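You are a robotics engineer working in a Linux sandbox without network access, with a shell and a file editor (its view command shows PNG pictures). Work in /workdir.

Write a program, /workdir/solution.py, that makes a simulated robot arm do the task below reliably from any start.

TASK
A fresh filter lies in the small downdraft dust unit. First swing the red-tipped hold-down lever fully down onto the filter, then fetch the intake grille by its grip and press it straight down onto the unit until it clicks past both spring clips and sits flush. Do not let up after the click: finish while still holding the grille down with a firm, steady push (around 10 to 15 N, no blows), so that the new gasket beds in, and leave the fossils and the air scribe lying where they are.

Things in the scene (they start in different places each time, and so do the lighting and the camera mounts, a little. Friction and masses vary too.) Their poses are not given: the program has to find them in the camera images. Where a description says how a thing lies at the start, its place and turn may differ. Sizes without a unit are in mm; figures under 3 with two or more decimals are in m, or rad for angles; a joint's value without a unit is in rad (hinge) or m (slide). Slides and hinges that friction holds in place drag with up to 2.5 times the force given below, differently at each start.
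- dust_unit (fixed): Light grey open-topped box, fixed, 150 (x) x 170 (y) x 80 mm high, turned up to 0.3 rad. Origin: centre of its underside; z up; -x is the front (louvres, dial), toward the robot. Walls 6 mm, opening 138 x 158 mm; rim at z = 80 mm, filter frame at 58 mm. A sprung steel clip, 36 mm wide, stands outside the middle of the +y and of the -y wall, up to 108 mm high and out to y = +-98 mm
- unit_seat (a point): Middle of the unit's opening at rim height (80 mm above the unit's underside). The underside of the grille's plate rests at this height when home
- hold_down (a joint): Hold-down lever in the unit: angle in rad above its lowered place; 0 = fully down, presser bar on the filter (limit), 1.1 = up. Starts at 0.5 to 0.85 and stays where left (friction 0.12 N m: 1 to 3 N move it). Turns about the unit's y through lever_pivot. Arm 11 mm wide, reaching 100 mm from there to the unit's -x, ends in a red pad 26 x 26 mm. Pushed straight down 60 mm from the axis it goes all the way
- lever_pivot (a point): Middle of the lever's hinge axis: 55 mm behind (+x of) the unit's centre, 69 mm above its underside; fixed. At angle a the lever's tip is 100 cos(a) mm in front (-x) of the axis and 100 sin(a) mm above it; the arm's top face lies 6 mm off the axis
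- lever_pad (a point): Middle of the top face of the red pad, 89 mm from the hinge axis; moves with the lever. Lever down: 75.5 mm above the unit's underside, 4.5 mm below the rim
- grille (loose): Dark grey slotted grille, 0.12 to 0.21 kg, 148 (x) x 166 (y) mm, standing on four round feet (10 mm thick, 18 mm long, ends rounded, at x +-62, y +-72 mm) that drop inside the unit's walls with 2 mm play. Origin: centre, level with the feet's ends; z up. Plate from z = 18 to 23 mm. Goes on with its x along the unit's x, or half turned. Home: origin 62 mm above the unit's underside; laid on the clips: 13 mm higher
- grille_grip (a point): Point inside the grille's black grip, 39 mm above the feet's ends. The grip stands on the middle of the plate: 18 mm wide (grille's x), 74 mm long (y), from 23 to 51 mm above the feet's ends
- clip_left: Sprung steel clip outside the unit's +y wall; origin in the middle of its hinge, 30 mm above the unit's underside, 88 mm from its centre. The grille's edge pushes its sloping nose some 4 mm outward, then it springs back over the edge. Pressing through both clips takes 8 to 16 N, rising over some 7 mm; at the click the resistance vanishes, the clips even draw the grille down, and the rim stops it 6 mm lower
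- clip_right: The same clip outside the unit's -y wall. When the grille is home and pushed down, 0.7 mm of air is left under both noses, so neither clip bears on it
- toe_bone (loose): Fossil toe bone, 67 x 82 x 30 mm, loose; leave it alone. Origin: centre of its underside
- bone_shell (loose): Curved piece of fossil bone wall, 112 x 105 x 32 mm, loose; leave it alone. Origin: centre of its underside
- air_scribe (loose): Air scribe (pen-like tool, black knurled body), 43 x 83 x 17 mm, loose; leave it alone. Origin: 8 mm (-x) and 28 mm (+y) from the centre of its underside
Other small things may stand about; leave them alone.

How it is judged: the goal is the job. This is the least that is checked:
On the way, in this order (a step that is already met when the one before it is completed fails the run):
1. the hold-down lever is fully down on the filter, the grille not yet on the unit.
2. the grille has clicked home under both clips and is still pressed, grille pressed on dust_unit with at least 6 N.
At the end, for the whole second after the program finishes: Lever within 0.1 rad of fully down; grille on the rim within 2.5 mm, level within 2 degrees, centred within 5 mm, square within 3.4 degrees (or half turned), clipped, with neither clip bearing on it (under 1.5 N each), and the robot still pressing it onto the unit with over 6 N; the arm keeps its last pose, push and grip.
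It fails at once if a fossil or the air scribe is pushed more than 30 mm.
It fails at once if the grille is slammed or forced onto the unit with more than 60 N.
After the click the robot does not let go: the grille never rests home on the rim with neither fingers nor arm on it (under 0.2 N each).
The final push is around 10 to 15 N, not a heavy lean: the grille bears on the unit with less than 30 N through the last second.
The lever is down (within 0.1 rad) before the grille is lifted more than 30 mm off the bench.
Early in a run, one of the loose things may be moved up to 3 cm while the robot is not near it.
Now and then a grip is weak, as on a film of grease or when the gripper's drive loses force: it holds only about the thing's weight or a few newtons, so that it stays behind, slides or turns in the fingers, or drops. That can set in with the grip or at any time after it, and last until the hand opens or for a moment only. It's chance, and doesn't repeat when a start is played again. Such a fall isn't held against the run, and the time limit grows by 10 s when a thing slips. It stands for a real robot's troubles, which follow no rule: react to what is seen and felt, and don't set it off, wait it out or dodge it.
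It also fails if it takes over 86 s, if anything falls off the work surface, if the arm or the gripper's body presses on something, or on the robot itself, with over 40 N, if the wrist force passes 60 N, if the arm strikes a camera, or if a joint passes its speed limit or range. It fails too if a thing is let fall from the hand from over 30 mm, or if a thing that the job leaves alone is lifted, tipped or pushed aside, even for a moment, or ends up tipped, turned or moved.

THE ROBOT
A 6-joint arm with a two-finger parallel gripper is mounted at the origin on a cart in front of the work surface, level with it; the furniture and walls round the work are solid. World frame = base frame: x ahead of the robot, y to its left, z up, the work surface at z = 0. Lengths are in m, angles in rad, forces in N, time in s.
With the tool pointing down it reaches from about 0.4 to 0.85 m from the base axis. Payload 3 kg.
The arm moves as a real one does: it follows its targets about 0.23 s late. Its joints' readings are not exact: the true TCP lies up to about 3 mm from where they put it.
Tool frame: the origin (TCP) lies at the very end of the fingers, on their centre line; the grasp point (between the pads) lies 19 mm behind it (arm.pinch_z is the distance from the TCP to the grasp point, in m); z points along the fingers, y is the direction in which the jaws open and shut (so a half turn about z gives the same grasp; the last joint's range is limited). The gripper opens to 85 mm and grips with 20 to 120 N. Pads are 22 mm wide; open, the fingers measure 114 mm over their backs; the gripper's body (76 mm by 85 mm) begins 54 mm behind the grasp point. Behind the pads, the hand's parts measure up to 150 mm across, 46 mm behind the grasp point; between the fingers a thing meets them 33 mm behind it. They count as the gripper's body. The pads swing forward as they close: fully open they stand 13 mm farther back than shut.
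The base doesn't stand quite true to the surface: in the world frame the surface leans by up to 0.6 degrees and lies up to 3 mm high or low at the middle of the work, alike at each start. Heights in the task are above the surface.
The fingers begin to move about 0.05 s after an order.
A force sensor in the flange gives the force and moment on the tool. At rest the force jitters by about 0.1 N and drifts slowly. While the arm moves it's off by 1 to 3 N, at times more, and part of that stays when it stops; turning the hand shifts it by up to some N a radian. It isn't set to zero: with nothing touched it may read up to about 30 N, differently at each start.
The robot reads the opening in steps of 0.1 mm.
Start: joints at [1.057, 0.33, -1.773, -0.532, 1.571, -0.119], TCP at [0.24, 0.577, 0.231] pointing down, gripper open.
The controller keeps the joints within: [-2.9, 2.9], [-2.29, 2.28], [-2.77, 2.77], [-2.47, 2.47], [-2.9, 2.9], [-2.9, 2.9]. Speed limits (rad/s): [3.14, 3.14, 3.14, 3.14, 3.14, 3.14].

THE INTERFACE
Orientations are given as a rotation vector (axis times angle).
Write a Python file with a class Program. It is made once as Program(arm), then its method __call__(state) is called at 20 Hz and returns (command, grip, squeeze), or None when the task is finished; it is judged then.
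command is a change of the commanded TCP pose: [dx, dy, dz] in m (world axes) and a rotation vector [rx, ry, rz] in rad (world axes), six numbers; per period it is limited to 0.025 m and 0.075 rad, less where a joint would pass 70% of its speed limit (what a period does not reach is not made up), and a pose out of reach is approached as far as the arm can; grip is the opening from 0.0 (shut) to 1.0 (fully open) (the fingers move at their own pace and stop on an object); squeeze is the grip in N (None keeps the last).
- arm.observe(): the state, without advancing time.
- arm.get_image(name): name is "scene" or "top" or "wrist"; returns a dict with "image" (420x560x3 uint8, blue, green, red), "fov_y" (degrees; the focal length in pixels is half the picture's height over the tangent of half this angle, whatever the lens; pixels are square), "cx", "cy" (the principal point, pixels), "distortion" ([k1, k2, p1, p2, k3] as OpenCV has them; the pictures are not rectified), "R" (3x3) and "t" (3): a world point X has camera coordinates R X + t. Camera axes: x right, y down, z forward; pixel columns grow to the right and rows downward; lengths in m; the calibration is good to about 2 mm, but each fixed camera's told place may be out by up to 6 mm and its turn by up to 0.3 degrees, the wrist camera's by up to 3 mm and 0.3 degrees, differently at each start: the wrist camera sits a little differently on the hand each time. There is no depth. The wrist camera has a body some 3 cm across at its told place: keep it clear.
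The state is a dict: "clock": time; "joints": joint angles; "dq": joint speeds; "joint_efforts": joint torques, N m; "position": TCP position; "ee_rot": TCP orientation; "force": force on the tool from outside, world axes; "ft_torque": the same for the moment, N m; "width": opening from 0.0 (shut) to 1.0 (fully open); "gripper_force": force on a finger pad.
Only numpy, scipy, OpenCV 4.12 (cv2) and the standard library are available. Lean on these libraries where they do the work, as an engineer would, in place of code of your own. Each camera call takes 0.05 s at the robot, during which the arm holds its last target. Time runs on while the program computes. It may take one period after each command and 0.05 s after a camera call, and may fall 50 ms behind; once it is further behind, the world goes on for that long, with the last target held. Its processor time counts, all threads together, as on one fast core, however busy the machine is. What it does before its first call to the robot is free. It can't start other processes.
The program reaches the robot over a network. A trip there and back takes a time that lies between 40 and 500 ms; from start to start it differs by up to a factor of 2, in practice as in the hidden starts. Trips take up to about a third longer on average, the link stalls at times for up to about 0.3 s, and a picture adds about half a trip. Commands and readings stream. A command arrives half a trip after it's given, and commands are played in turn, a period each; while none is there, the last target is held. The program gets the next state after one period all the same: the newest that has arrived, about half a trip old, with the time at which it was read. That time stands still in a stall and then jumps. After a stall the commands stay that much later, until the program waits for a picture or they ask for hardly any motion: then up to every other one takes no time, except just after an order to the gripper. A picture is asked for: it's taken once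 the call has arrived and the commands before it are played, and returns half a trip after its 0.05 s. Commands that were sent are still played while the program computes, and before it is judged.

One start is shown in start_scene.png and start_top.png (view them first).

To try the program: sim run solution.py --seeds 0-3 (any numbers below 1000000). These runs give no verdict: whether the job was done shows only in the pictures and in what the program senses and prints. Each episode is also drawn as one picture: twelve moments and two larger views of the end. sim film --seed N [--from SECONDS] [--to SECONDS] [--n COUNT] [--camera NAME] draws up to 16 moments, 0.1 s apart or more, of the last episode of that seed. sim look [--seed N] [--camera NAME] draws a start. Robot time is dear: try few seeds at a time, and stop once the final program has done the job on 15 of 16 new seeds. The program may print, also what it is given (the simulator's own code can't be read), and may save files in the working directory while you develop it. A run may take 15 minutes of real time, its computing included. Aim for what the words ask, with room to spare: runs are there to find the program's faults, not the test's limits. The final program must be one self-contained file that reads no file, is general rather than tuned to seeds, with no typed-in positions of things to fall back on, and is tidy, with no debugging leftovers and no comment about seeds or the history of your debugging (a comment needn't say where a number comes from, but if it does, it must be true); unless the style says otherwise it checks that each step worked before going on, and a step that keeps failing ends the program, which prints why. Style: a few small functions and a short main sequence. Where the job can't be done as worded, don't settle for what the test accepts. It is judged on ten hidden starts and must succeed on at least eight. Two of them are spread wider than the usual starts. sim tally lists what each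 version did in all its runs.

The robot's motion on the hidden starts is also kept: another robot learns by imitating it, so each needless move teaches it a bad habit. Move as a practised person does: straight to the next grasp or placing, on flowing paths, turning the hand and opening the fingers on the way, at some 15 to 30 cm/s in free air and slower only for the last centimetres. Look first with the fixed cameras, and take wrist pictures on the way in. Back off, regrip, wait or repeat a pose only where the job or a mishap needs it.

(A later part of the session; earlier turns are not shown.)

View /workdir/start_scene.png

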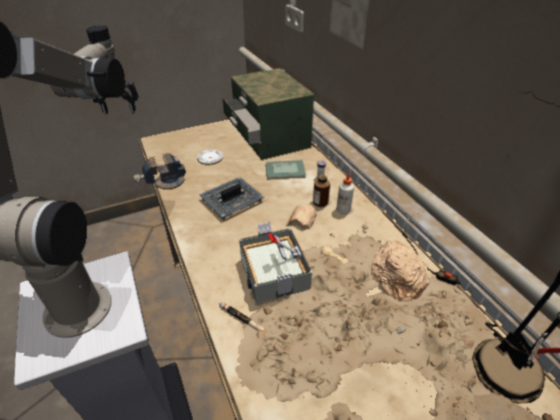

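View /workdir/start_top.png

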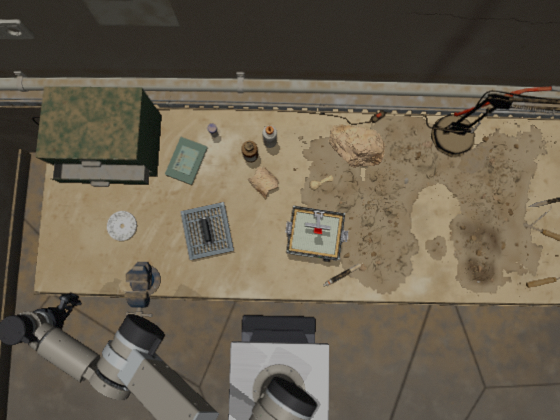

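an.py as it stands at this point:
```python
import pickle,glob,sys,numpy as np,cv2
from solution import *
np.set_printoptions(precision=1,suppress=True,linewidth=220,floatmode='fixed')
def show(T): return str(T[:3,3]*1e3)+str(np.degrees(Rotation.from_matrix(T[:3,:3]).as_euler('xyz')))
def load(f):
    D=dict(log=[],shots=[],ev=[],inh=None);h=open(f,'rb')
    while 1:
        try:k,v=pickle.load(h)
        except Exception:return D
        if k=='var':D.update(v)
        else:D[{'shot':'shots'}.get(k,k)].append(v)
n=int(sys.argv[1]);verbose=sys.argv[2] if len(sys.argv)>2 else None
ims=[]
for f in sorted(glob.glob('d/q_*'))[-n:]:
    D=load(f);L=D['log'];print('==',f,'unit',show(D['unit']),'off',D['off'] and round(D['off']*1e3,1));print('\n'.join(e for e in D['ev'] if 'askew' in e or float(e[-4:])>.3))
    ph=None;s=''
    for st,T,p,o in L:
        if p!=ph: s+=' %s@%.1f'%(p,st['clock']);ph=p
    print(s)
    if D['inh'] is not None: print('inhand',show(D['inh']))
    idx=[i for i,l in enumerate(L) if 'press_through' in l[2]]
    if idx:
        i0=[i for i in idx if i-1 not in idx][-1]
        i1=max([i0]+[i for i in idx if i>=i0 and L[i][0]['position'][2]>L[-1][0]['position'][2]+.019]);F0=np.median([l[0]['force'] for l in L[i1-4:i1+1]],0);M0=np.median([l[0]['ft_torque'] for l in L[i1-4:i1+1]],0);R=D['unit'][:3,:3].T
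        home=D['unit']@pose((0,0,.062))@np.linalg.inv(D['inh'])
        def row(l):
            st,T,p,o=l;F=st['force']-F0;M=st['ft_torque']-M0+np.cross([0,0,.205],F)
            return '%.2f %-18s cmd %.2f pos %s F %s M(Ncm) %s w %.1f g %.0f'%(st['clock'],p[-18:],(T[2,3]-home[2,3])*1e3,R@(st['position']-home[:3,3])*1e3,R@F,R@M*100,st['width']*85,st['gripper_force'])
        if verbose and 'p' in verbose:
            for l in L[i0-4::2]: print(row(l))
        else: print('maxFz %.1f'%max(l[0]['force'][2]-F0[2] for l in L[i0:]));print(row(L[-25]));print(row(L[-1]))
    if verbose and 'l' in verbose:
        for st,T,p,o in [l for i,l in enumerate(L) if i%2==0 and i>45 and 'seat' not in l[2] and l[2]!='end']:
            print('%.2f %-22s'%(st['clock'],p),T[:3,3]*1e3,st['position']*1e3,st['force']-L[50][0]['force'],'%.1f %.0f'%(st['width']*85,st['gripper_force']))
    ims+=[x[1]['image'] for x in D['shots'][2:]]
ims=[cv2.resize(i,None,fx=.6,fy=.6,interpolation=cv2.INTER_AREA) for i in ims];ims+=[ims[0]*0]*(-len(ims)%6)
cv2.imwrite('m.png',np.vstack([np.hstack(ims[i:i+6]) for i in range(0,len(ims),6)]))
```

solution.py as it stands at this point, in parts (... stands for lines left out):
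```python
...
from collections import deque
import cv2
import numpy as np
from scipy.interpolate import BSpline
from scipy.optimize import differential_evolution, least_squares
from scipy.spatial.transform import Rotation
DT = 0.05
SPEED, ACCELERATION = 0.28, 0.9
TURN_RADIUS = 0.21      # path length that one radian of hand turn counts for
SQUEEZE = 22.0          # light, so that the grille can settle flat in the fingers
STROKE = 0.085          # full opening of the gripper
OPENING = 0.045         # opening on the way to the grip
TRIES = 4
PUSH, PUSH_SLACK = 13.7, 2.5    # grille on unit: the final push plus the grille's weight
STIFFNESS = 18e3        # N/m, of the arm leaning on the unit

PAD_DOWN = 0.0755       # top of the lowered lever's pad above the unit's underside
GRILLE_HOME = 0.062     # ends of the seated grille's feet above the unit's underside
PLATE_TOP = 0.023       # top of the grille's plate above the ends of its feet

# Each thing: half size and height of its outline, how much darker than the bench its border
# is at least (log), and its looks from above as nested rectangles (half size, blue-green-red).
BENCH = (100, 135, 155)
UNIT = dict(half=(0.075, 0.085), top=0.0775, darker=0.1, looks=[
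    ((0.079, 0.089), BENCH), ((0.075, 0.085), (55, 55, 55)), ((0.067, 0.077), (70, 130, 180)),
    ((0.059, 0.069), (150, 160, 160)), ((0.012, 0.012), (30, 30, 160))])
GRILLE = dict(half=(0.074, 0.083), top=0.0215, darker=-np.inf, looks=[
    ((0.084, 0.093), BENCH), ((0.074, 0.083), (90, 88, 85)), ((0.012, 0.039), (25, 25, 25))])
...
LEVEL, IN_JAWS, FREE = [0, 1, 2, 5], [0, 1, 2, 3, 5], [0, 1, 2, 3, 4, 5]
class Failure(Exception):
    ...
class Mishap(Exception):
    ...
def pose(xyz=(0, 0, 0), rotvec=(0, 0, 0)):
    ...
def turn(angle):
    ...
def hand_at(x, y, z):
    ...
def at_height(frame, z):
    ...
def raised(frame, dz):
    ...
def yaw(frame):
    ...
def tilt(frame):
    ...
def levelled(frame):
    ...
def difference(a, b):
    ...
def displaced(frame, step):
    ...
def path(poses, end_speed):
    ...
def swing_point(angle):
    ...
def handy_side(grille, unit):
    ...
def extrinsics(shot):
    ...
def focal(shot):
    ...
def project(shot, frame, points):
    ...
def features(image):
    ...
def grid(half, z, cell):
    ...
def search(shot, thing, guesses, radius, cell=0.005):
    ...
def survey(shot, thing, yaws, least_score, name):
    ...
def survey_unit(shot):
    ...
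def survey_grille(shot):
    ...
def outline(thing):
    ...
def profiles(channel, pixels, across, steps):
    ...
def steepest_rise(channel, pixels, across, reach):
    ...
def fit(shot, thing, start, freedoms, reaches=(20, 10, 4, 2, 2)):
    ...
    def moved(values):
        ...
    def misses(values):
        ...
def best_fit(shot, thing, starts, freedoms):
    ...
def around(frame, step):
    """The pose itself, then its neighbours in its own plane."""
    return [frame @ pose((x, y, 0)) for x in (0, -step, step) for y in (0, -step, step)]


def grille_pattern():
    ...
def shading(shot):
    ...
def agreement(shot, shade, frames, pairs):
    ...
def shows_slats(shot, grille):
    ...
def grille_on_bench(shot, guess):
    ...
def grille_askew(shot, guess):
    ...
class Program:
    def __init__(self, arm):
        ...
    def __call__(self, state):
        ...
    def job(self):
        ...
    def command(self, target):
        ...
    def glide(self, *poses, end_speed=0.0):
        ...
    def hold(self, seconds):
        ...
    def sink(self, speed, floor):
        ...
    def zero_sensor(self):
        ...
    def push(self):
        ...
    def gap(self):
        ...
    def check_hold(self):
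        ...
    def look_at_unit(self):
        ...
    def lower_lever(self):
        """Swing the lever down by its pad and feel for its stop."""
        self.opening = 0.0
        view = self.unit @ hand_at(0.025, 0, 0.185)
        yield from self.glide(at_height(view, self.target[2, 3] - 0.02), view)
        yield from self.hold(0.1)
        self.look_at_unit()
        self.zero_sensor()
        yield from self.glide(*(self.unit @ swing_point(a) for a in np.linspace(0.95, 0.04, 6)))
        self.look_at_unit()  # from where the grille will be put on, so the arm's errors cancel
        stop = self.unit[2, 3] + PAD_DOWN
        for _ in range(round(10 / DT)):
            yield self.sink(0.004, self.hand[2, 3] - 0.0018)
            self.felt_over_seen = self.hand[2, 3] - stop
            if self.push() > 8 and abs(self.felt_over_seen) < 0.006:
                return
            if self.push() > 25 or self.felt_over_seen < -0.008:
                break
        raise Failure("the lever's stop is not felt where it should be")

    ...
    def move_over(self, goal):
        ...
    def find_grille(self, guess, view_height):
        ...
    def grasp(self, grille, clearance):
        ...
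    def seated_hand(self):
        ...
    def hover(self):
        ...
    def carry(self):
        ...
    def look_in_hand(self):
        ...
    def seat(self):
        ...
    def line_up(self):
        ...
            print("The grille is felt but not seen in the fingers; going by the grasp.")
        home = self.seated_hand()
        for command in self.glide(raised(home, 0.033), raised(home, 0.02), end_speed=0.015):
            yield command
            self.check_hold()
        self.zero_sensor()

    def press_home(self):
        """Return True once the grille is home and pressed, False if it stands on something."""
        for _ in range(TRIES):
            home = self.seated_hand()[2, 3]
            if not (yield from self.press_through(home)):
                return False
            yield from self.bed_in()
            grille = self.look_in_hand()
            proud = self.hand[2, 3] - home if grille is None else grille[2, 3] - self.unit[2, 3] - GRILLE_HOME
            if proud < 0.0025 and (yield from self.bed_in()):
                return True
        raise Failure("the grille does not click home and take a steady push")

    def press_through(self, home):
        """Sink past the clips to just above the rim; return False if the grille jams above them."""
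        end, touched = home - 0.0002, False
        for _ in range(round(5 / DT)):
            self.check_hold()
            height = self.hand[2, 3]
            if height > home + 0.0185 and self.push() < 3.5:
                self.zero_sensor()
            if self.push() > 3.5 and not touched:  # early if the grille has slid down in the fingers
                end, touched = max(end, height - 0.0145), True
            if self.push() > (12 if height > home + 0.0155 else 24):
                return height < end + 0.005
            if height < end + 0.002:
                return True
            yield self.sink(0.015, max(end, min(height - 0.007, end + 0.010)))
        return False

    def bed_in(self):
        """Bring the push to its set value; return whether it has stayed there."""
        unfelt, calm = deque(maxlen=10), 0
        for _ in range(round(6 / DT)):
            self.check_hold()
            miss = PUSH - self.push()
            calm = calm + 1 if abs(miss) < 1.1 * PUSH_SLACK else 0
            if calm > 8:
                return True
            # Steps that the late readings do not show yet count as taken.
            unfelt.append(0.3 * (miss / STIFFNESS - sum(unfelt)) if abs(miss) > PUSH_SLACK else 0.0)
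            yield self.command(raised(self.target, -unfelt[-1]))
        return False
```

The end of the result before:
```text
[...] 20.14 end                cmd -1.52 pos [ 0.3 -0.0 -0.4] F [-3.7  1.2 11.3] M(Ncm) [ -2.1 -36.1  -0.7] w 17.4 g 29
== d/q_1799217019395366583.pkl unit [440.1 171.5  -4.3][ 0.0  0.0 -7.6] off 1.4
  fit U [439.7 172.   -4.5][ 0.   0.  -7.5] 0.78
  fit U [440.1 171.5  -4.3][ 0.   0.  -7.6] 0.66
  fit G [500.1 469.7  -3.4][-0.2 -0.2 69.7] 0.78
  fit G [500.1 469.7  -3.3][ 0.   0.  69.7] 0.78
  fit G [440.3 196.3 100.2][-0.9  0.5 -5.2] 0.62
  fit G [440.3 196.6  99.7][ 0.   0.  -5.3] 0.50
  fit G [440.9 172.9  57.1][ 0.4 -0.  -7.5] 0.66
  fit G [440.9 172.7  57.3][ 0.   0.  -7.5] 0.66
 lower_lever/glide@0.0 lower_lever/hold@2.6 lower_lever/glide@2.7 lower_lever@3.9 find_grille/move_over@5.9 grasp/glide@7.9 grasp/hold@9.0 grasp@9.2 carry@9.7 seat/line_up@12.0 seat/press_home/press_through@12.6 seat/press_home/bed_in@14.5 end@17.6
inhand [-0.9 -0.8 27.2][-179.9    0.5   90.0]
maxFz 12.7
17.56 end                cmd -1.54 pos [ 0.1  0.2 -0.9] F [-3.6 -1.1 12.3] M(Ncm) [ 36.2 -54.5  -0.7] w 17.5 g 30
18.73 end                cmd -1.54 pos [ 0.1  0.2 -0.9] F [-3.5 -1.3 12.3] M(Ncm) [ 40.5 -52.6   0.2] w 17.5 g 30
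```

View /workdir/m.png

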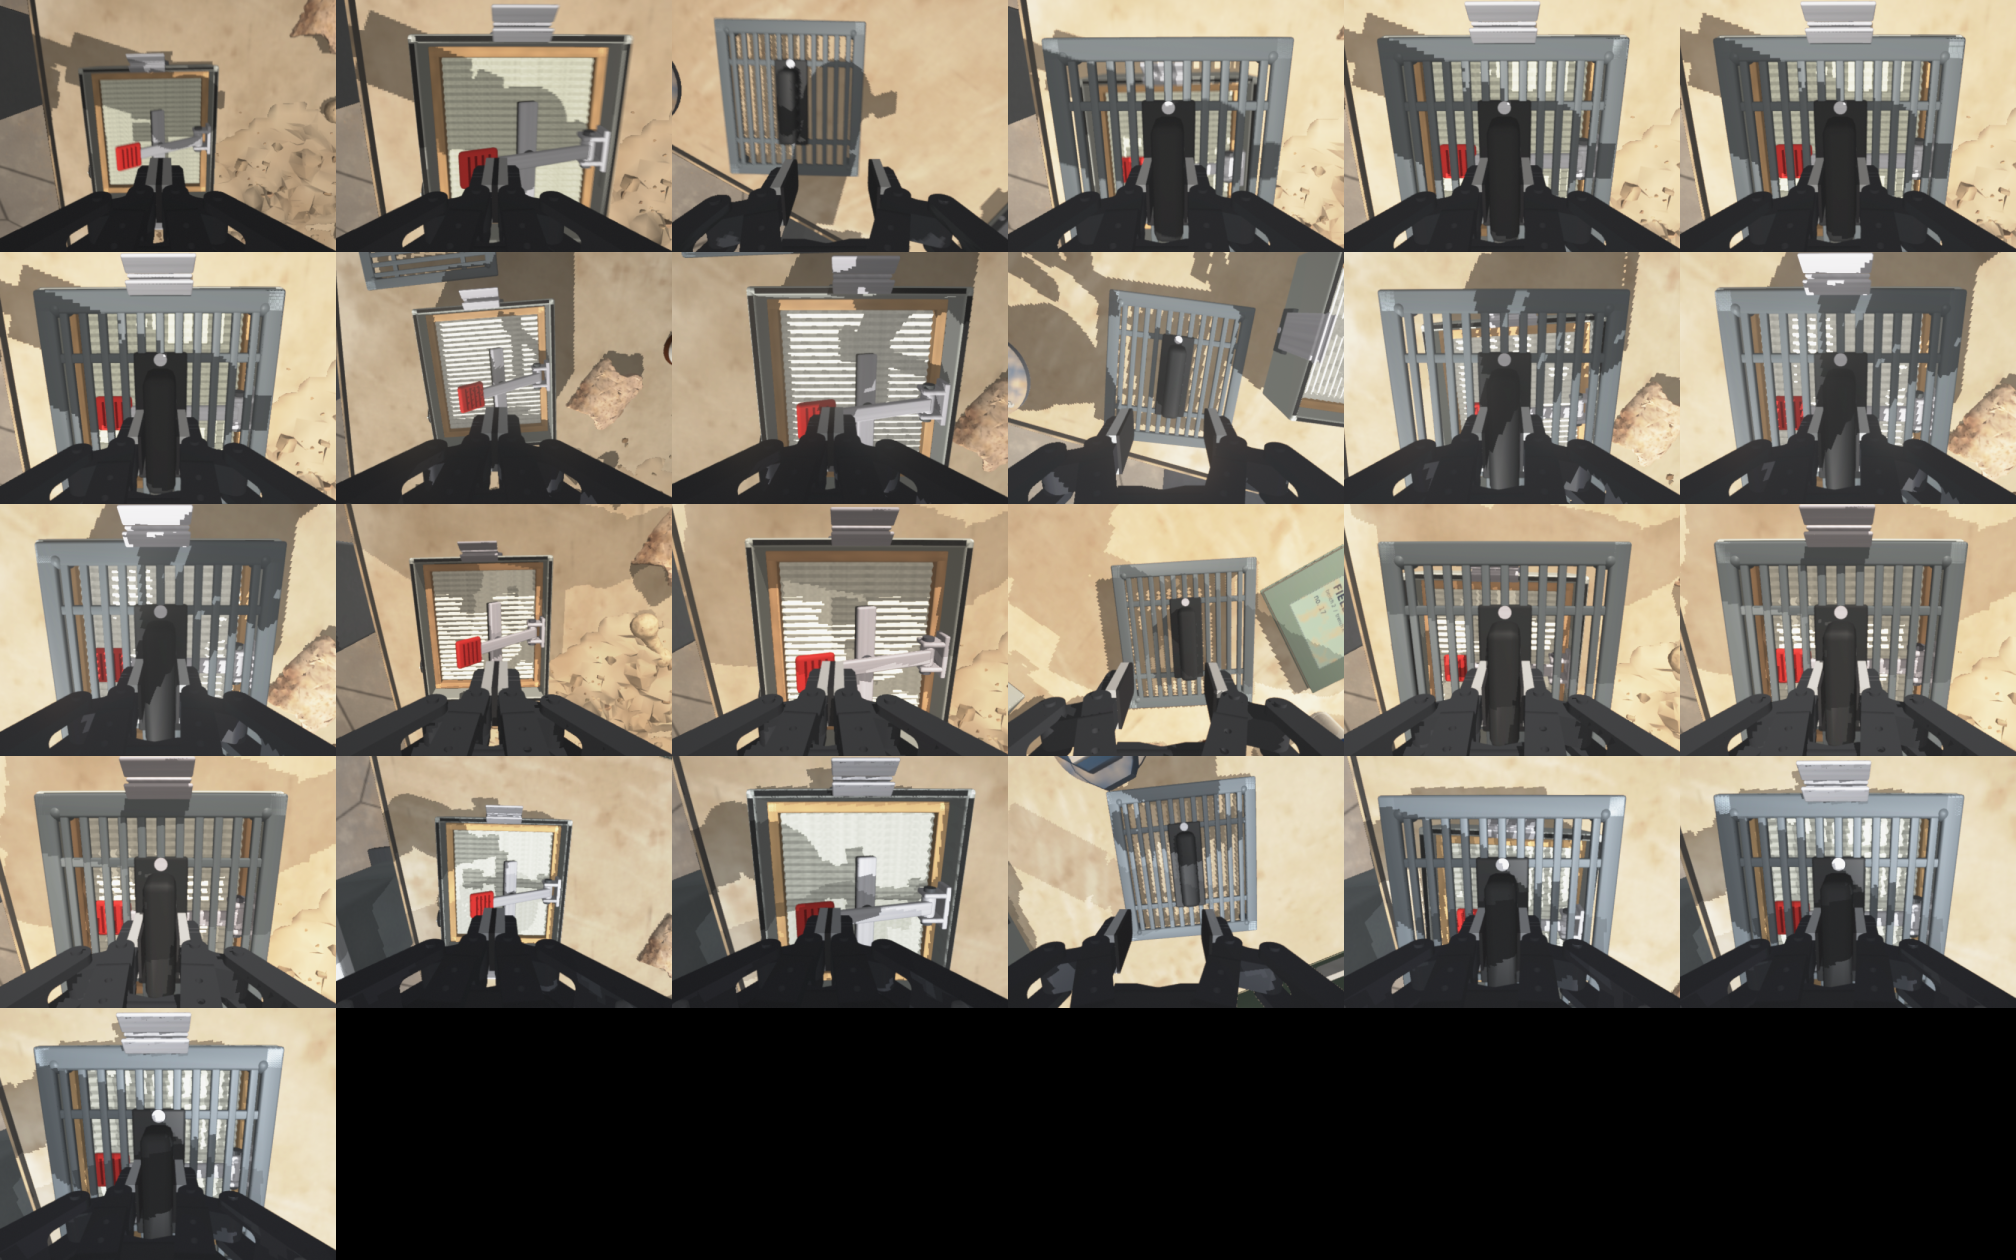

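```bash
cd /workdir; cat > t7.py <<'E'
exec(open('an.py').read().split('n=int(sys')[0])
D=load(sorted(glob.glob('d/q_*'))[int(sys.argv[1])]);L=D['log'];i0=[i for i,l in enumerate(L) if 'press_through' in l[2]][0]
home=D['unit']@pose((0,0,.062))@np.linalg.inv(D['inh']);F0=L[i0+8][0]['force'];M0=L[i0+8][0]['ft_torque']
for st,T,p,o in L[i0+20::int(sys.argv[2])]: print('%.2f %-8s cmd %.2f z %.2f x %.2f'%(st['clock'],p[-8:],(T[2,3]-home[2,3])*1e3,(st['position'][2]-home[2,3])*1e3,(st['position'][0]-home[0,3])*1e3),st['force']-F0,(st['ft_torque']-M0+np.cross([0,0,.205],st['force']-F0))*100,'%.0f'%st['gripper_force'])
E
python3 t7.py -4 4; python3 t7.py -3 3
```

```text
16.74 _through cmd 6.69 z 13.69 x 0.48 [ 0.8 -1.0  7.0] [21.7 16.7  0.0] 28
16.94 _through cmd 4.59 z 11.59 x 0.51 [ 0.6 -0.1  9.2] [ 4.0 16.7  0.2] 29
17.15 _through cmd 2.94 z 9.94 x 0.76 [ 0.7  0.3 11.8] [-7.7 24.6 -0.1] 29
17.33 _through cmd 0.46 z 6.75 x -0.24 [ 0.9 -0.1 -3.8] [-9.2  6.1 -0.5] 27
17.54 _through cmd 0.46 z 4.44 x -0.61 [-0.8 -0.9 -7.3] [ 6.4 -8.4  2.5] 27
17.71 _through cmd 0.46 z 3.70 x 0.23 [-0.2  0.0  0.3] [-1.6 -4.5  2.0] 28
17.93 e/bed_in cmd 0.15 z 1.86 x 0.41 [ 1.4 -0.4  4.8] [ 0.5 32.0  4.9] 28
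18.12 e/bed_in cmd 0.19 z 1.83 x 0.57 [-4.0  1.2 13.4] [ 4.2 27.4  2.5] 29
18.34 e/bed_in cmd 0.19 z 1.83 x 0.71 [-5.2  1.6 15.7] [-1.3 24.8  2.0] 30
18.55 e/bed_in cmd 0.32 z 1.82 x 0.83 [-5.6  1.8 17.7] [ 2.0 30.7  3.4] 30
18.70 e/bed_in cmd 0.39 z 1.82 x 0.85 [-6.0  1.9 18.3] [ 2.8 34.5  3.1] 30
18.95 e/bed_in cmd 0.44 z 1.82 x 0.85 [-6.4  2.0 18.7] [ 1.5 30.6  3.0] 30
19.13 e/bed_in cmd 0.54 z 1.81 x 0.85 [-6.4  2.2 18.5] [-1.0 30.6  3.7] 30
19.34 e/bed_in cmd 0.64 z 1.81 x 0.84 [-6.4  2.3 18.7] [-4.4 32.3  0.9] 30
19.54 e/bed_in cmd 0.70 z 1.82 x 0.85 [-6.3  1.9 19.0] [ 5.1 32.7  3.5] 30
19.75 e/bed_in cmd 0.79 z 1.82 x 0.85 [-6.5  1.9 18.8] [ 4.4 27.4  0.9] 30
19.93 e/bed_in cmd 0.88 z 1.81 x 0.85 [-6.1  2.2 18.8] [-1.3 35.3  3.4] 30
20.14 e/bed_in cmd 0.95 z 1.82 x 0.85 [-6.6  2.0 18.7] [ 2.5 26.0  1.5] 30
20.32 e/bed_in cmd 1.04 z 1.81 x 0.85 [-6.8  1.7 18.8] [ 9.7 21.0  1.9] 30
20.54 e/bed_in cmd 1.13 z 1.82 x 0.85 [-6.4  1.8 19.0] [ 7.7 30.2  3.7] 30
20.69 e/bed_in cmd 1.21 z 1.81 x 0.85 [-6.5  2.0 19.0] [ 2.1 27.7  1.5] 30
20.92 e/bed_in cmd 1.29 z 1.82 x 0.85 [-6.5  1.8 18.8] [ 8.2 28.4  2.4] 30
21.12 e/bed_in cmd 1.38 z 1.82 x 0.85 [-6.6  1.9 19.1] [ 3.9 25.4  3.7] 30
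21.32 e/bed_in cmd 1.45 z 1.82 x 0.85 [-6.5  2.1 18.8] [ 1.5 28.9  0.9] 30
21.51 e/bed_in cmd 1.53 z 1.82 x 0.86 [-6.3  2.0 18.8] [ 1.6 33.7  3.0] 30
21.72 e/bed_in cmd 1.62 z 1.82 x 0.84 [-6.2  1.9 18.6] [ 2.1 35.6  1.6] 30
21.92 e/bed_in cmd 1.70 z 1.82 x 0.85 [-6.4  2.0 18.8] [ 5.1 29.7  3.0] 30
22.02 e/bed_in cmd 1.78 z 1.82 x 0.85 [-6.7  1.9 18.9] [ 3.2 24.9  3.0] 30
22.27 e/bed_in cmd 1.87 z 1.82 x 0.85 [-6.4  1.9 18.8] [ 2.4 30.9  2.6] 30
22.52 e/bed_in cmd 1.95 z 1.82 x 0.85 [-6.4  2.1 18.9] [-0.5 31.8  2.6] 30
22.74 e/bed_in cmd 2.03 z 1.81 x 0.85 [-6.6  2.0 19.1] [ 0.2 27.1  3.5] 30
22.92 e/bed_in cmd 2.11 z 1.82 x 0.86 [-6.5  2.2 18.6] [-0.7 29.4  2.5] 30
23.13 e/bed_in cmd 2.20 z 1.82 x 0.85 [-6.5  1.8 18.8] [ 7.4 28.8  2.3] 30
23.27 e/bed_in cmd 2.28 z 1.82 x 0.85 [-6.2  1.9 18.9] [ 2.3 34.7  1.4] 30
23.55 e/bed_in cmd 2.36 z 1.82 x 0.85 [-6.4  1.9 18.7] [ 4.1 30.7  1.2] 30
23.73 e/bed_in cmd 2.45 z 1.82 x 0.85 [-6.5  1.9 18.7] [ 3.7 28.0  3.2] 30
24.37 e/bed_in cmd 2.48 z 1.84 x 0.67 [ 3.0 -1.5 10.0] [ 8.0 40.1  2.4] 29
24.56 e/bed_in cmd 2.32 z 1.84 x 0.65 [ 3.4 -1.9 10.0] [14.9 44.2  2.8] 29
24.77 e/bed_in cmd 2.27 z 1.84 x 0.64 [ 2.9 -1.8  9.7] [14.3 38.9  0.8] 29
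25.02 e/bed_in cmd 2.27 z 1.84 x 0.64 [ 2.8 -1.5 10.1] [ 7.0 34.9 -0.0] 29
25.20 e/bed_in cmd 2.15 z 1.84 x 0.63 [ 3.1 -1.6  9.9] [10.0 43.6  0.8] 29
25.42 e/bed_in cmd 2.08 z 1.84 x 0.64 [ 3.1 -1.8  9.8] [14.6 41.7  0.9] 29
25.61 e/bed_in cmd 2.05 z 1.84 x 0.64 [ 2.9 -1.5  9.9] [10.9 37.1  2.0] 29
25.82 e/bed_in cmd 1.96 z 1.85 x 0.64 [ 2.9 -1.4 10.1] [ 7.5 39.2  1.8] 29
25.99 e/bed_in cmd 1.88 z 1.84 x 0.63 [ 2.7 -1.6 10.0] [11.7 33.7  1.4] 29
26.18 e/bed_in cmd 1.85 z 1.85 x 0.63 [ 3.1 -1.5 10.2] [ 9.0 43.4  2.4] 29
26.42 e/bed_in cmd 1.77 z 1.84 x 0.63 [ 2.7 -1.5 10.0] [11.0 35.1  1.0] 29
26.59 e/bed_in cmd 1.69 z 1.84 x 0.64 [ 3.2 -1.5 10.0] [ 9.9 44.0  1.1] 29
26.80 e/bed_in cmd 1.65 z 1.85 x 0.64 [ 3.0 -1.6 10.0] [11.8 40.9  0.8] 29
27.02 e/bed_in cmd 1.57 z 1.84 x 0.63 [ 3.0 -1.5  9.9] [ 7.6 40.7  3.2] 29
27.22 e/bed_in cmd 1.50 z 1.85 x 0.64 [ 2.9 -1.4 10.0] [ 7.9 40.0  1.6] 29
27.34 e/bed_in cmd 1.45 z 1.85 x 0.64 [ 3.0 -1.3 10.0] [ 5.7 42.8  2.0] 29
27.61 e/bed_in cmd 1.37 z 1.84 x 0.63 [ 2.8 -1.5  9.9] [ 8.4 38.3  0.5] 29
27.82 e/bed_in cmd 1.31 z 1.85 x 0.65 [ 3.0 -1.6 10.1] [11.1 40.8  3.2] 29
27.98 e/bed_in cmd 1.25 z 1.85 x 0.64 [ 3.0 -1.5  9.7] [ 8.1 40.9  0.8] 29
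28.20 e/bed_in cmd 1.18 z 1.85 x 0.64 [ 3.0 -1.6 10.0] [11.1 40.4  1.2] 29
28.38 e/bed_in cmd 1.12 z 1.84 x 0.64 [ 3.0 -1.4 10.1] [ 5.7 42.0  0.8] 29
28.60 e/bed_in cmd 1.06 z 1.84 x 0.63 [ 3.0 -1.5 10.1] [ 6.8 41.0  0.6] 29
28.79 e/bed_in cmd 1.00 z 1.84 x 0.63 [ 3.4 -1.3 10.1] [ 6.1 48.3  1.5] 29
29.02 e/bed_in cmd 0.95 z 1.84 x 0.64 [ 3.0 -1.2 10.3] [ 4.2 42.1  3.6] 29
29.22 e/bed_in cmd 0.87 z 1.84 x 0.63 [ 3.0 -1.5 10.0] [ 9.3 41.4  1.5] 29
29.39 e/bed_in cmd 0.81 z 1.84 x 0.63 [ 3.3 -1.4  9.9] [ 7.9 46.9  1.8] 29
29.54 e/bed_in cmd 0.75 z 1.84 x 0.64 [ 3.4 -1.4 10.2] [ 7.9 49.8  0.9] 29
29.79 e/bed_in cmd 0.69 z 1.84 x 0.64 [ 3.4 -1.6  9.8] [12.0 52.4  2.4] 29
30.00 e/bed_in cmd 0.62 z 1.84 x 0.64 [ 3.2 -1.1 10.0] [-0.8 45.5  2.3] 29
30.21 e/bed_in cmd 0.57 z 1.84 x 0.64 [ 3.1 -1.7 10.2] [12.8 41.5 -0.1] 29
30.40 _through cmd -0.24 z 1.85 x 0.64 [ 3.0 -1.3 10.0] [ 5.0 41.6  1.9] 29
30.60 _through cmd -0.24 z 1.84 x 0.63 [ 3.2 -1.6 10.4] [11.0 44.6  0.8] 29
30.81 _through cmd -0.24 z 1.82 x 0.83 [-5.2  1.3 19.3] [14.8 41.8  0.5] 30
31.02 _through cmd -0.24 z 1.80 x 1.13 [-7.3  2.4 23.9] [ 5.3 40.3  2.2] 31
31.20 e/bed_in cmd 0.22 z 1.79 x 1.17 [-7.8  2.4 24.9] [ 7.1 38.1  1.2] 31
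31.40 e/bed_in cmd 0.36 z 1.80 x 1.18 [-8.8  2.6 25.5] [ 8.3 34.9  3.1] 31
31.61 e/bed_in cmd 0.46 z 1.79 x 1.17 [-9.0  2.3 25.8] [14.7 27.9  1.4] 31
31.81 e/bed_in cmd 0.77 z 1.79 x 1.18 [-9.1  2.7 25.6] [ 5.5 28.8  1.1] 31
32.00 e/bed_in cmd 0.96 z 1.79 x 1.18 [-8.7  2.8 25.7] [ 4.3 36.8  2.1] 31
32.19 e/bed_in cmd 1.09 z 1.79 x 1.17 [-8.7  2.3 25.9] [16.3 35.0  1.4] 31
32.40 e/bed_in cmd 1.34 z 1.80 x 1.18 [-8.4  2.7 25.8] [ 6.5 40.9  1.5] 31
32.60 e/bed_in cmd 1.55 z 1.79 x 1.17 [-8.8  2.6 25.9] [ 8.0 34.7  1.0] 31
32.82 e/bed_in cmd 1.70 z 1.79 x 1.17 [-8.4  2.6 25.7] [ 8.7 43.0  2.0] 31
33.00 e/bed_in cmd 1.92 z 1.79 x 1.17 [-8.7  2.6 25.8] [ 7.2 37.3  2.1] 31
33.22 e/bed_in cmd 2.13 z 1.80 x 1.17 [-8.7  2.6 25.7] [ 7.6 34.0  1.6] 31
33.41 e/bed_in cmd 2.31 z 1.80 x 1.18 [-8.6  2.6 25.8] [ 7.3 38.7  2.0] 31
33.60 e/bed_in cmd 2.36 z 1.82 x 1.07 [ 4.7 -1.9 15.0] [ 9.7 62.0  1.9] 30
33.81 e/bed_in cmd 2.36 z 1.83 x 0.92 [ 4.1 -1.5 13.1] [ 6.4 55.5  0.0] 29
33.94 e/bed_in cmd 2.36 z 1.84 x 0.81 [ 3.7 -1.5 12.0] [ 6.1 50.8 -0.6] 29
34.67 e/bed_in cmd 2.26 z 1.84 x 0.75 [ 3.8 -1.4 11.5] [ 2.4 53.3 -0.3] 29
34.88 e/bed_in cmd 2.24 z 1.84 x 0.75 [ 3.9 -1.7 11.3] [10.6 55.5  2.9] 29
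35.03 end      cmd 2.23 z 1.84 x 0.76 [ 3.7 -1.6 11.0] [ 9.9 52.6  0.2] 29
35.28 end      cmd 2.23 z 1.84 x 0.75 [ 3.7 -1.6 11.4] [ 9.9 52.1  1.0] 29
35.45 end      cmd 2.23 z 1.84 x 0.75 [ 3.5 -1.4 11.2] [ 5.8 48.3  1.5] 29
35.68 end      cmd 2.23 z 1.84 x 0.76 [ 3.7 -1.4 11.7] [ 7.0 52.4  1.6] 29
35.85 end      cmd 2.23 z 1.84 x 0.75 [ 3.6 -1.5 11.4] [ 7.8 50.9  1.8] 29
36.07 end      cmd 2.23 z 1.84 x 0.76 [ 3.5 -1.4 11.4] [ 6.6 48.2  1.2] 29
15.64 _through cmd 6.35 z 12.80 x 0.69 [-0.3 -0.1  4.7] [ 2.7 -4.2 -2.2] 28
15.78 _through cmd 4.49 z 11.49 x 0.67 [ 0.8 -0.3  6.8] [6.7 5.8 1.0] 28
15.93 _through cmd 2.94 z 9.94 x 0.55 [ 0.1 -0.4  9.0] [ 7.0 -3.6  1.1] 28
16.09 _through cmd 1.26 z 8.17 x 0.77 [ 0.2 -0.2 10.8] [ 2.1  2.7 -0.8] 29
16.23 _through cmd -0.20 z 6.14 x 0.45 [ 0.9 -0.6  2.7] [18.2  7.0 -2.6] 28
16.33 _through cmd -0.20 z 3.88 x -0.67 [ 0.0 -1.7 -7.6] [ 22.7 -15.9   1.6] 26
16.53 _through cmd -0.20 z 1.93 x -0.44 [-0.8 -2.6 -5.1] [ 17.8 -18.3  -1.2] 27
16.68 e/bed_in cmd -0.75 z 1.39 x 0.31 [-0.3 -0.1 -0.2] [-4.9 -6.4  1.2] 27
16.82 e/bed_in cmd -0.91 z 0.95 x 0.40 [ 0.0 -0.3  0.2] [ 7.7  1.0 -0.7] 27
16.97 e/bed_in cmd -0.95 z 0.64 x 0.44 [-0.1 -0.5  0.7] [ 8.7 -0.9 -1.7] 27
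17.14 e/bed_in cmd -0.98 z 0.37 x 0.59 [-1.0 -0.5  3.2] [  3.8 -22.4  -2.6] 28
17.27 e/bed_in cmd -1.19 z 0.20 x 0.49 [ 1.6 -0.6  5.1] [  8.4 -38.1  -4.2] 28
17.44 e/bed_in cmd -1.31 z 0.09 x 0.42 [ 1.5 -0.8  6.7] [ 11.3 -53.4  -4.6] 29
17.56 e/bed_in cmd -1.31 z -0.00 x 0.38 [ 1.1 -0.5  8.4] [  5.8 -66.3  -2.7] 29
17.74 e/bed_in cmd -1.25 z -0.15 x 0.37 [-2.8 -1.7 11.2] [ 22.3 -82.6  -2.6] 30
17.88 e/bed_in cmd -1.33 z -0.18 x 0.45 [-4.1 -1.0 11.5] [ 17.1 -84.9  -1.0] 30
18.02 e/bed_in cmd -1.41 z -0.19 x 0.47 [-4.6 -1.3 11.9] [ 23.9 -91.3  -2.4] 30
18.16 e/bed_in cmd -1.43 z -0.19 x 0.48 [-4.1 -1.1 11.7] [ 18.4 -83.0  -2.6] 30
18.30 e/bed_in cmd -1.42 z -0.19 x 0.48 [-4.1 -1.1 12.0] [ 17.6 -83.1  -1.6] 30
18.43 e/bed_in cmd -1.44 z -0.19 x 0.48 [-4.3 -1.0 12.0] [ 16.9 -87.5  -1.4] 30
18.62 e/bed_in cmd -1.49 z -0.18 x 0.48 [-4.0 -1.0 12.0] [ 16.9 -80.1  -3.2] 30
18.74 e/bed_in cmd -1.53 z -0.19 x 0.47 [-4.3 -0.9 12.1] [ 15.7 -85.9  -3.0] 30
19.23 e/bed_in cmd -1.58 z -0.18 x 0.48 [-3.8 -1.2 11.9] [ 21.1 -77.7  -1.0] 30
19.44 e/bed_in cmd -1.61 z -0.19 x 0.47 [-3.8 -1.1 12.0] [ 19.8 -77.4  -2.6] 30
19.57 e/bed_in cmd -1.65 z -0.19 x 0.48 [-4.0 -0.9 11.8] [ 14.4 -81.0  -1.1] 30
19.73 end      cmd -1.65 z -0.19 x 0.48 [-4.2 -1.0 12.0] [ 17.2 -86.6  -2.3] 30
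19.89 end      cmd -1.65 z -0.22 x 0.52 [-4.1 -0.9 12.2] [ 19.9 -81.5  -1.8] 30
20.03 end      cmd -1.65 z -0.24 x 0.72 [-5.6 -0.4 16.2] [ 12.2 -81.5  -2.0] 30
20.18 end      cmd -1.65 z -0.25 x 0.72 [-6.1 -0.7 16.9] [ 20.1 -82.0  -0.1] 30
20.34 end      cmd -1.65 z -0.25 x 0.72 [-6.3 -0.3 17.0] [ 10.7 -85.5  -1.5] 30
20.46 end      cmd -1.65 z -0.24 x 0.72 [-6.5 -0.2 17.0] [ 10.0 -84.8   1.3] 30
20.61 end      cmd -1.65 z -0.24 x 0.72 [-6.4 -0.6 16.8] [ 17.4 -84.2  -1.6] 30
20.78 end      cmd -1.65 z -0.24 x 0.72 [-5.0 -0.4 15.7] [ 14.8 -78.2   0.1] 30
```

```bash
cd /workdir; python3 - <<'E'
s=open('solution.py').read()
def rep(a,b,n=1):
    global s
    assert s.count(a)==n,a
    s=s.replace(a,b)
rep('''PUSH, PUSH_SLACK = 13.7, 2.5    # grille on unit: the final push plus the grille's weight
''','''PUSH = 13.5             # grille on unit at the end: the arm's push plus the grille's weight
''')
rep('''PLATE_TOP = 0.023 ''','''CLIP_TOUCH = 0.0135     # how far above home the grille meets the clips
PLATE_TOP = 0.023 ''')
rep('''            if self.push() > 3.5 and not touched:  # early if the grille has slid down in the fingers
                end, touched = max(end, height - 0.0145), True''','''            if self.push() > 3.5 and not touched:  # clips met early mean that the rim comes early too
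                end, touched = max(end, height - CLIP_TOUCH), True''')
i=s.index('    def press_home');j=s.index('    def press_through')
s=s[:i]+'''    def press_home(self):
        """Return True once the grille is home and pressed, False if it stands on something."""
        for _ in range(TRIES):
            home = self.seated_hand()[2, 3]
            if not (yield from self.press_through(home)):
                return False
            yield from self.bed_in()
            grille = self.look_in_hand()
            proud = self.hand[2, 3] - home if grille is None else grille[2, 3] - self.unit[2, 3] - GRILLE_HOME
            if proud < 0.0035:  # not yet clicked, it would stand at least 6 mm proud
                yield from self.bed_in()
                if not 8 < self.push() < 20:
                    raise Failure("the push does not settle")
                return True
        raise Failure("the grille does not click home")

'''+s[j:]
i=s.index('    def bed_in')
s=s[:i]+'''    def bed_in(self):
        """Bring the push near its set value and leave it there: the joints stick, then jump by some N."""
        unfelt, adjusting, calm = deque(maxlen=10), False, 0
        for _ in range(round(12 / DT)):
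            self.check_hold()
            miss = PUSH - self.push()
            adjusting = abs(miss) > (2.5 if adjusting else 4.0)
            calm = 0 if adjusting else calm + 1
            if calm > 8:
                return
            # Steps that the late readings do not show yet count as taken.
            unfelt.append(0.3 * (miss / STIFFNESS - sum(unfelt)) if adjusting else 0.0)
            yield self.command(raised(self.target, -unfelt[-1]))
'''
open('solution.py','w').write(s)
E
cat > t8.py <<'E'
exec(open('an.py').read().split('n=int(sys')[0])
for f in sorted(glob.glob('d/q_*')):
    D=load(f);L=D['log'];idx=[i for i,l in enumerate(L) if 'press_through' in l[2]]
    if not idx or L[-1][2]!='end': continue
    i0=idx[0];F0=np.median([l[0]['force'][2] for l in L[i0+6:i0+14]]);z=L[-1][0]['position'][2]
    on=[l[0]['position'][2]-z for l in L[i0:] if l[0]['force'][2]-F0>3.5][0]
    home=(D['unit']@pose((0,0,.062))@np.linalg.inv(D['inh']))[2,3]
    d=D['shots'][3][1];H=np.linalg.inv(D['unit'])@np.linalg.inv(extrinsics(d))
    print('onset over final %.1f final over predicted %.1f'%(on*1e3,(z-home)*1e3),'cam',H[:3,3]*1e3,[e[8:30] for e in D['ev'][:2]])
D=load(sorted(glob.glob('d/q_*'))[-4]);d=D['shots'][3][1];im=cv2.resize(d['image'],None,fx=3,fy=3)
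for p in project(d,D['unit'],outline(UNIT)[0]): cv2.circle(im,tuple(np.round(p*3+1).astype(int)),1,(0,255,0))
cv2.imwrite('m.png',im)
E
python3 t8.py
```

View /workdir/m.png

```text
onset over final 13.1 final over predicted -0.2 cam [-14.2  70.4 243.9] ['[586.9 119.8  -1.6][ 0', '[588.1 119.1  -2. ][ 0']
onset over final -39.5 final over predicted 55.9 cam [-14.4  54.4 242.3] ['[518.  -50.9  -2.7][ 0', '[519.4 -53.   -2.6][ 0']
onset over final 12.5 final over predicted -0.2 cam [-12.4  70.8 244.1] ['[451.4 -46.8  -3.7][ 0', '[451.8 -48.2  -3.6][ 0']
onset over final 12.5 final over predicted -0.4 cam [-14.2  70.2 242.4] ['[584.1  67.5  -1.6][0.', '[584.6  67.5  -1.3][0.']
onset over final 12.8 final over predicted -0.1 cam [-14.8  69.5 240.9] ['[596.3 -11.5  -5.3][0.', '[597.  -11.3  -4.6][0.']
onset over final 13.0 final over predicted -0.4 cam [-14.6  68.9 241.2] ['[503.1   3.4  -1.3][0.', '[504.    3.8  -1.5][0.']
onset over final 13.3 final over predicted -0.5 cam [-13.4  69.5 243.8] ['[512.5  57.6  -2.7][ 0', '[513.1  58.2  -2.7][ 0']
onset over final 13.0 final over predicted 0.4 cam [-12.3  67.9 244.3] ['[452.9  57.2  -3.7][ 0', '[453.   57.8  -4. ][ 0']
onset over final 13.1 final over predicted 1.8 cam [-11.8  68.6 245.1] ['[443.8 -90.8  -3.7][0.', '[443.3 -90.8  -5.3][0.']
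onset over final 13.0 final over predicted -0.2 cam [-14.7  68.7 241.8] ['[509.9  61.7  -1.8][0.', '[510.5  62.3  -2.2][0.']
onset over final 12.7 final over predicted -0.4 cam [-14.1  68.7 240.8] ['[451.4 -49.2  -1.9][ 0', '[452.1 -48.7  -1.9][ 0']
onset over final 13.9 final over predicted -0.9 cam [-13.6  67.3 241.3] ['[413.7 175.4  28.5][ 0', '[415.7 163.5   0. ][ 0']
```

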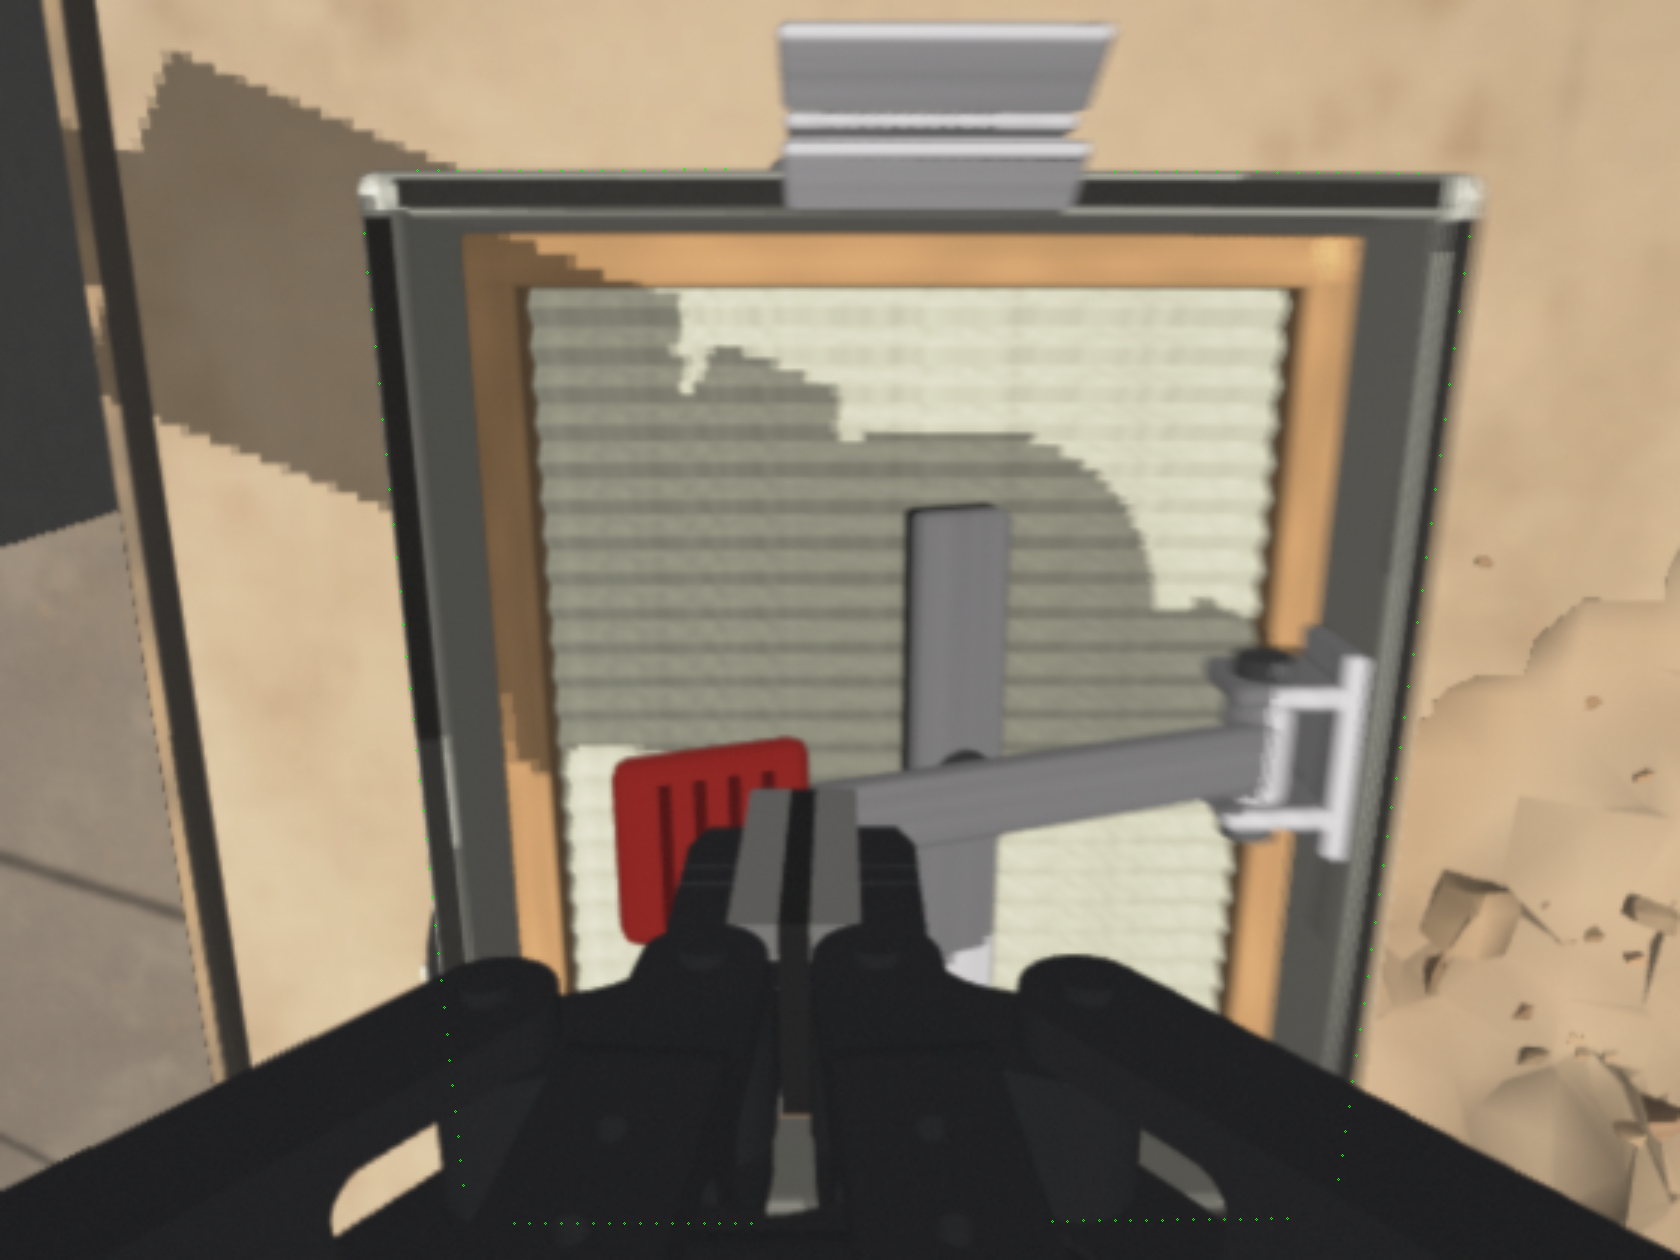

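```bash
cd /workdir; python3 - <<'E'
s=open('solution.py').read()
def rep(a,b,n=1):
    global s
    assert s.count(a)==n,a
    s=s.replace(a,b)
rep('''        self.look_at_unit()  # from where''','''        yield from self.hold(0.2)  # the arm is still slowing, and would blur the picture
        self.look_at_unit()  # from where''')
rep('''    """The pose itself, then its neighbours in its own plane."""
    return [frame @ pose((x, y, 0)) for x in (0, -step, step) for y in (0, -step, step)]''','''    """The pose itself, then its neighbours in its own plane, nearest first."""
    return [frame @ pose(shift) for shift in sorted(grid((2 * step, 2 * step), 0, step).reshape(-1, 3),
                                                    key=np.linalg.norm)]''')
open('solution.py','w').write(s)
E
python3 -c "
from solution import *
print([np.round(p[:2,3],3).tolist() for p in around(np.eye(4),.015)][:7])"; sim run solution.py --seeds 100-107
```

```text
[[0.0, 0.0], [-0.015, 0.0], [0.0, -0.015], [0.0, 0.015], [0.015, 0.0], [-0.015, -0.015], [-0.015, 0.015]]
seed 100: ran (20.74 s, 0.13 s of it while the program computed)
  peaks (forces smoothed over 0.04 s; joint_speed as a share of its limit): {'wrist_N': 29.92, 'joint_speed': 0.26}
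  printed:
    Done: the grille is home and bears on the unit with 16.4 N.
seed 101: ran (21.56 s, 0.16 s of it while the program computed)
  peaks (forces smoothed over 0.04 s; joint_speed as a share of its limit): {'wrist_N': 33.77, 'joint_speed': 0.32}
  printed:
    Done: the grille is home and bears on the unit with 12.1 N.
seed 102: ran (18.22 s, 0.12 s of it while the program computed)
  peaks (forces smoothed over 0.04 s; joint_speed as a share of its limit): {'wrist_N': 25.61, 'joint_speed': 0.36}
  printed:
    Done: the grille is home and bears on the unit with 13.2 N.
seed 103: ran (30.38 s, 0.97 s of it while the program computed)
  peaks (forces smoothed over 0.04 s; joint_speed as a share of its limit): {'wrist_N': 27.47, 'joint_speed': 0.41}
  printed:
    Done: the grille is home and bears on the unit with 10.3 N.
seed 104: ran (20.68 s, 0.13 s of it while the program computed)
  peaks (forces smoothed over 0.04 s; joint_speed as a share of its limit): {'wrist_N': 30.73, 'joint_speed': 0.27}
  printed:
    Done: the grille is home and bears on the unit with 11.9 N.
seed 105: ran (20.62 s, 0.1 s of it while the program computed)
  peaks (forces smoothed over 0.04 s; joint_speed as a share of its limit): {'wrist_N': 30.76, 'joint_speed': 0.25}
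  printed:
    Done: the grille is home and bears on the unit with 15.5 N.
seed 106: ran (20.76 s, 1.16 s of it while the program computed)
  peaks (forces smoothed over 0.04 s; joint_speed as a share of its limit): {'wrist_N': 22.29, 'joint_speed': 0.32}
  printed:
    Done: the grille is home and bears on the unit with 11.7 N.
seed 107: ran (21.29 s, 0.18 s of it while the program computed)
  peaks (forces smoothed over 0.04 s; joint_speed as a share of its limit): {'wrist_N': 30.1, 'joint_speed': 0.45}
  printed:
    Done: the grille is home and bears on the unit with 12.8 N.
seed 100 drawn, picture: /workdir/pics/film_34_100.png
seed 101 drawn, picture: /workdir/pics/film_34_101.png
seed 102 drawn, picture: /workdir/pics/film_34_102.png
seed 103 drawn, picture: /workdir/pics/film_34_103.png
seed 104 drawn, picture: /workdir/pics/film_34_104.png
seed 105 drawn, picture: /workdir/pics/film_34_105.png
seed 106 drawn, picture: /workdir/pics/film_34_106.png
seed 107 drawn, picture: /workdir/pics/film_34_107.png
8 run
```

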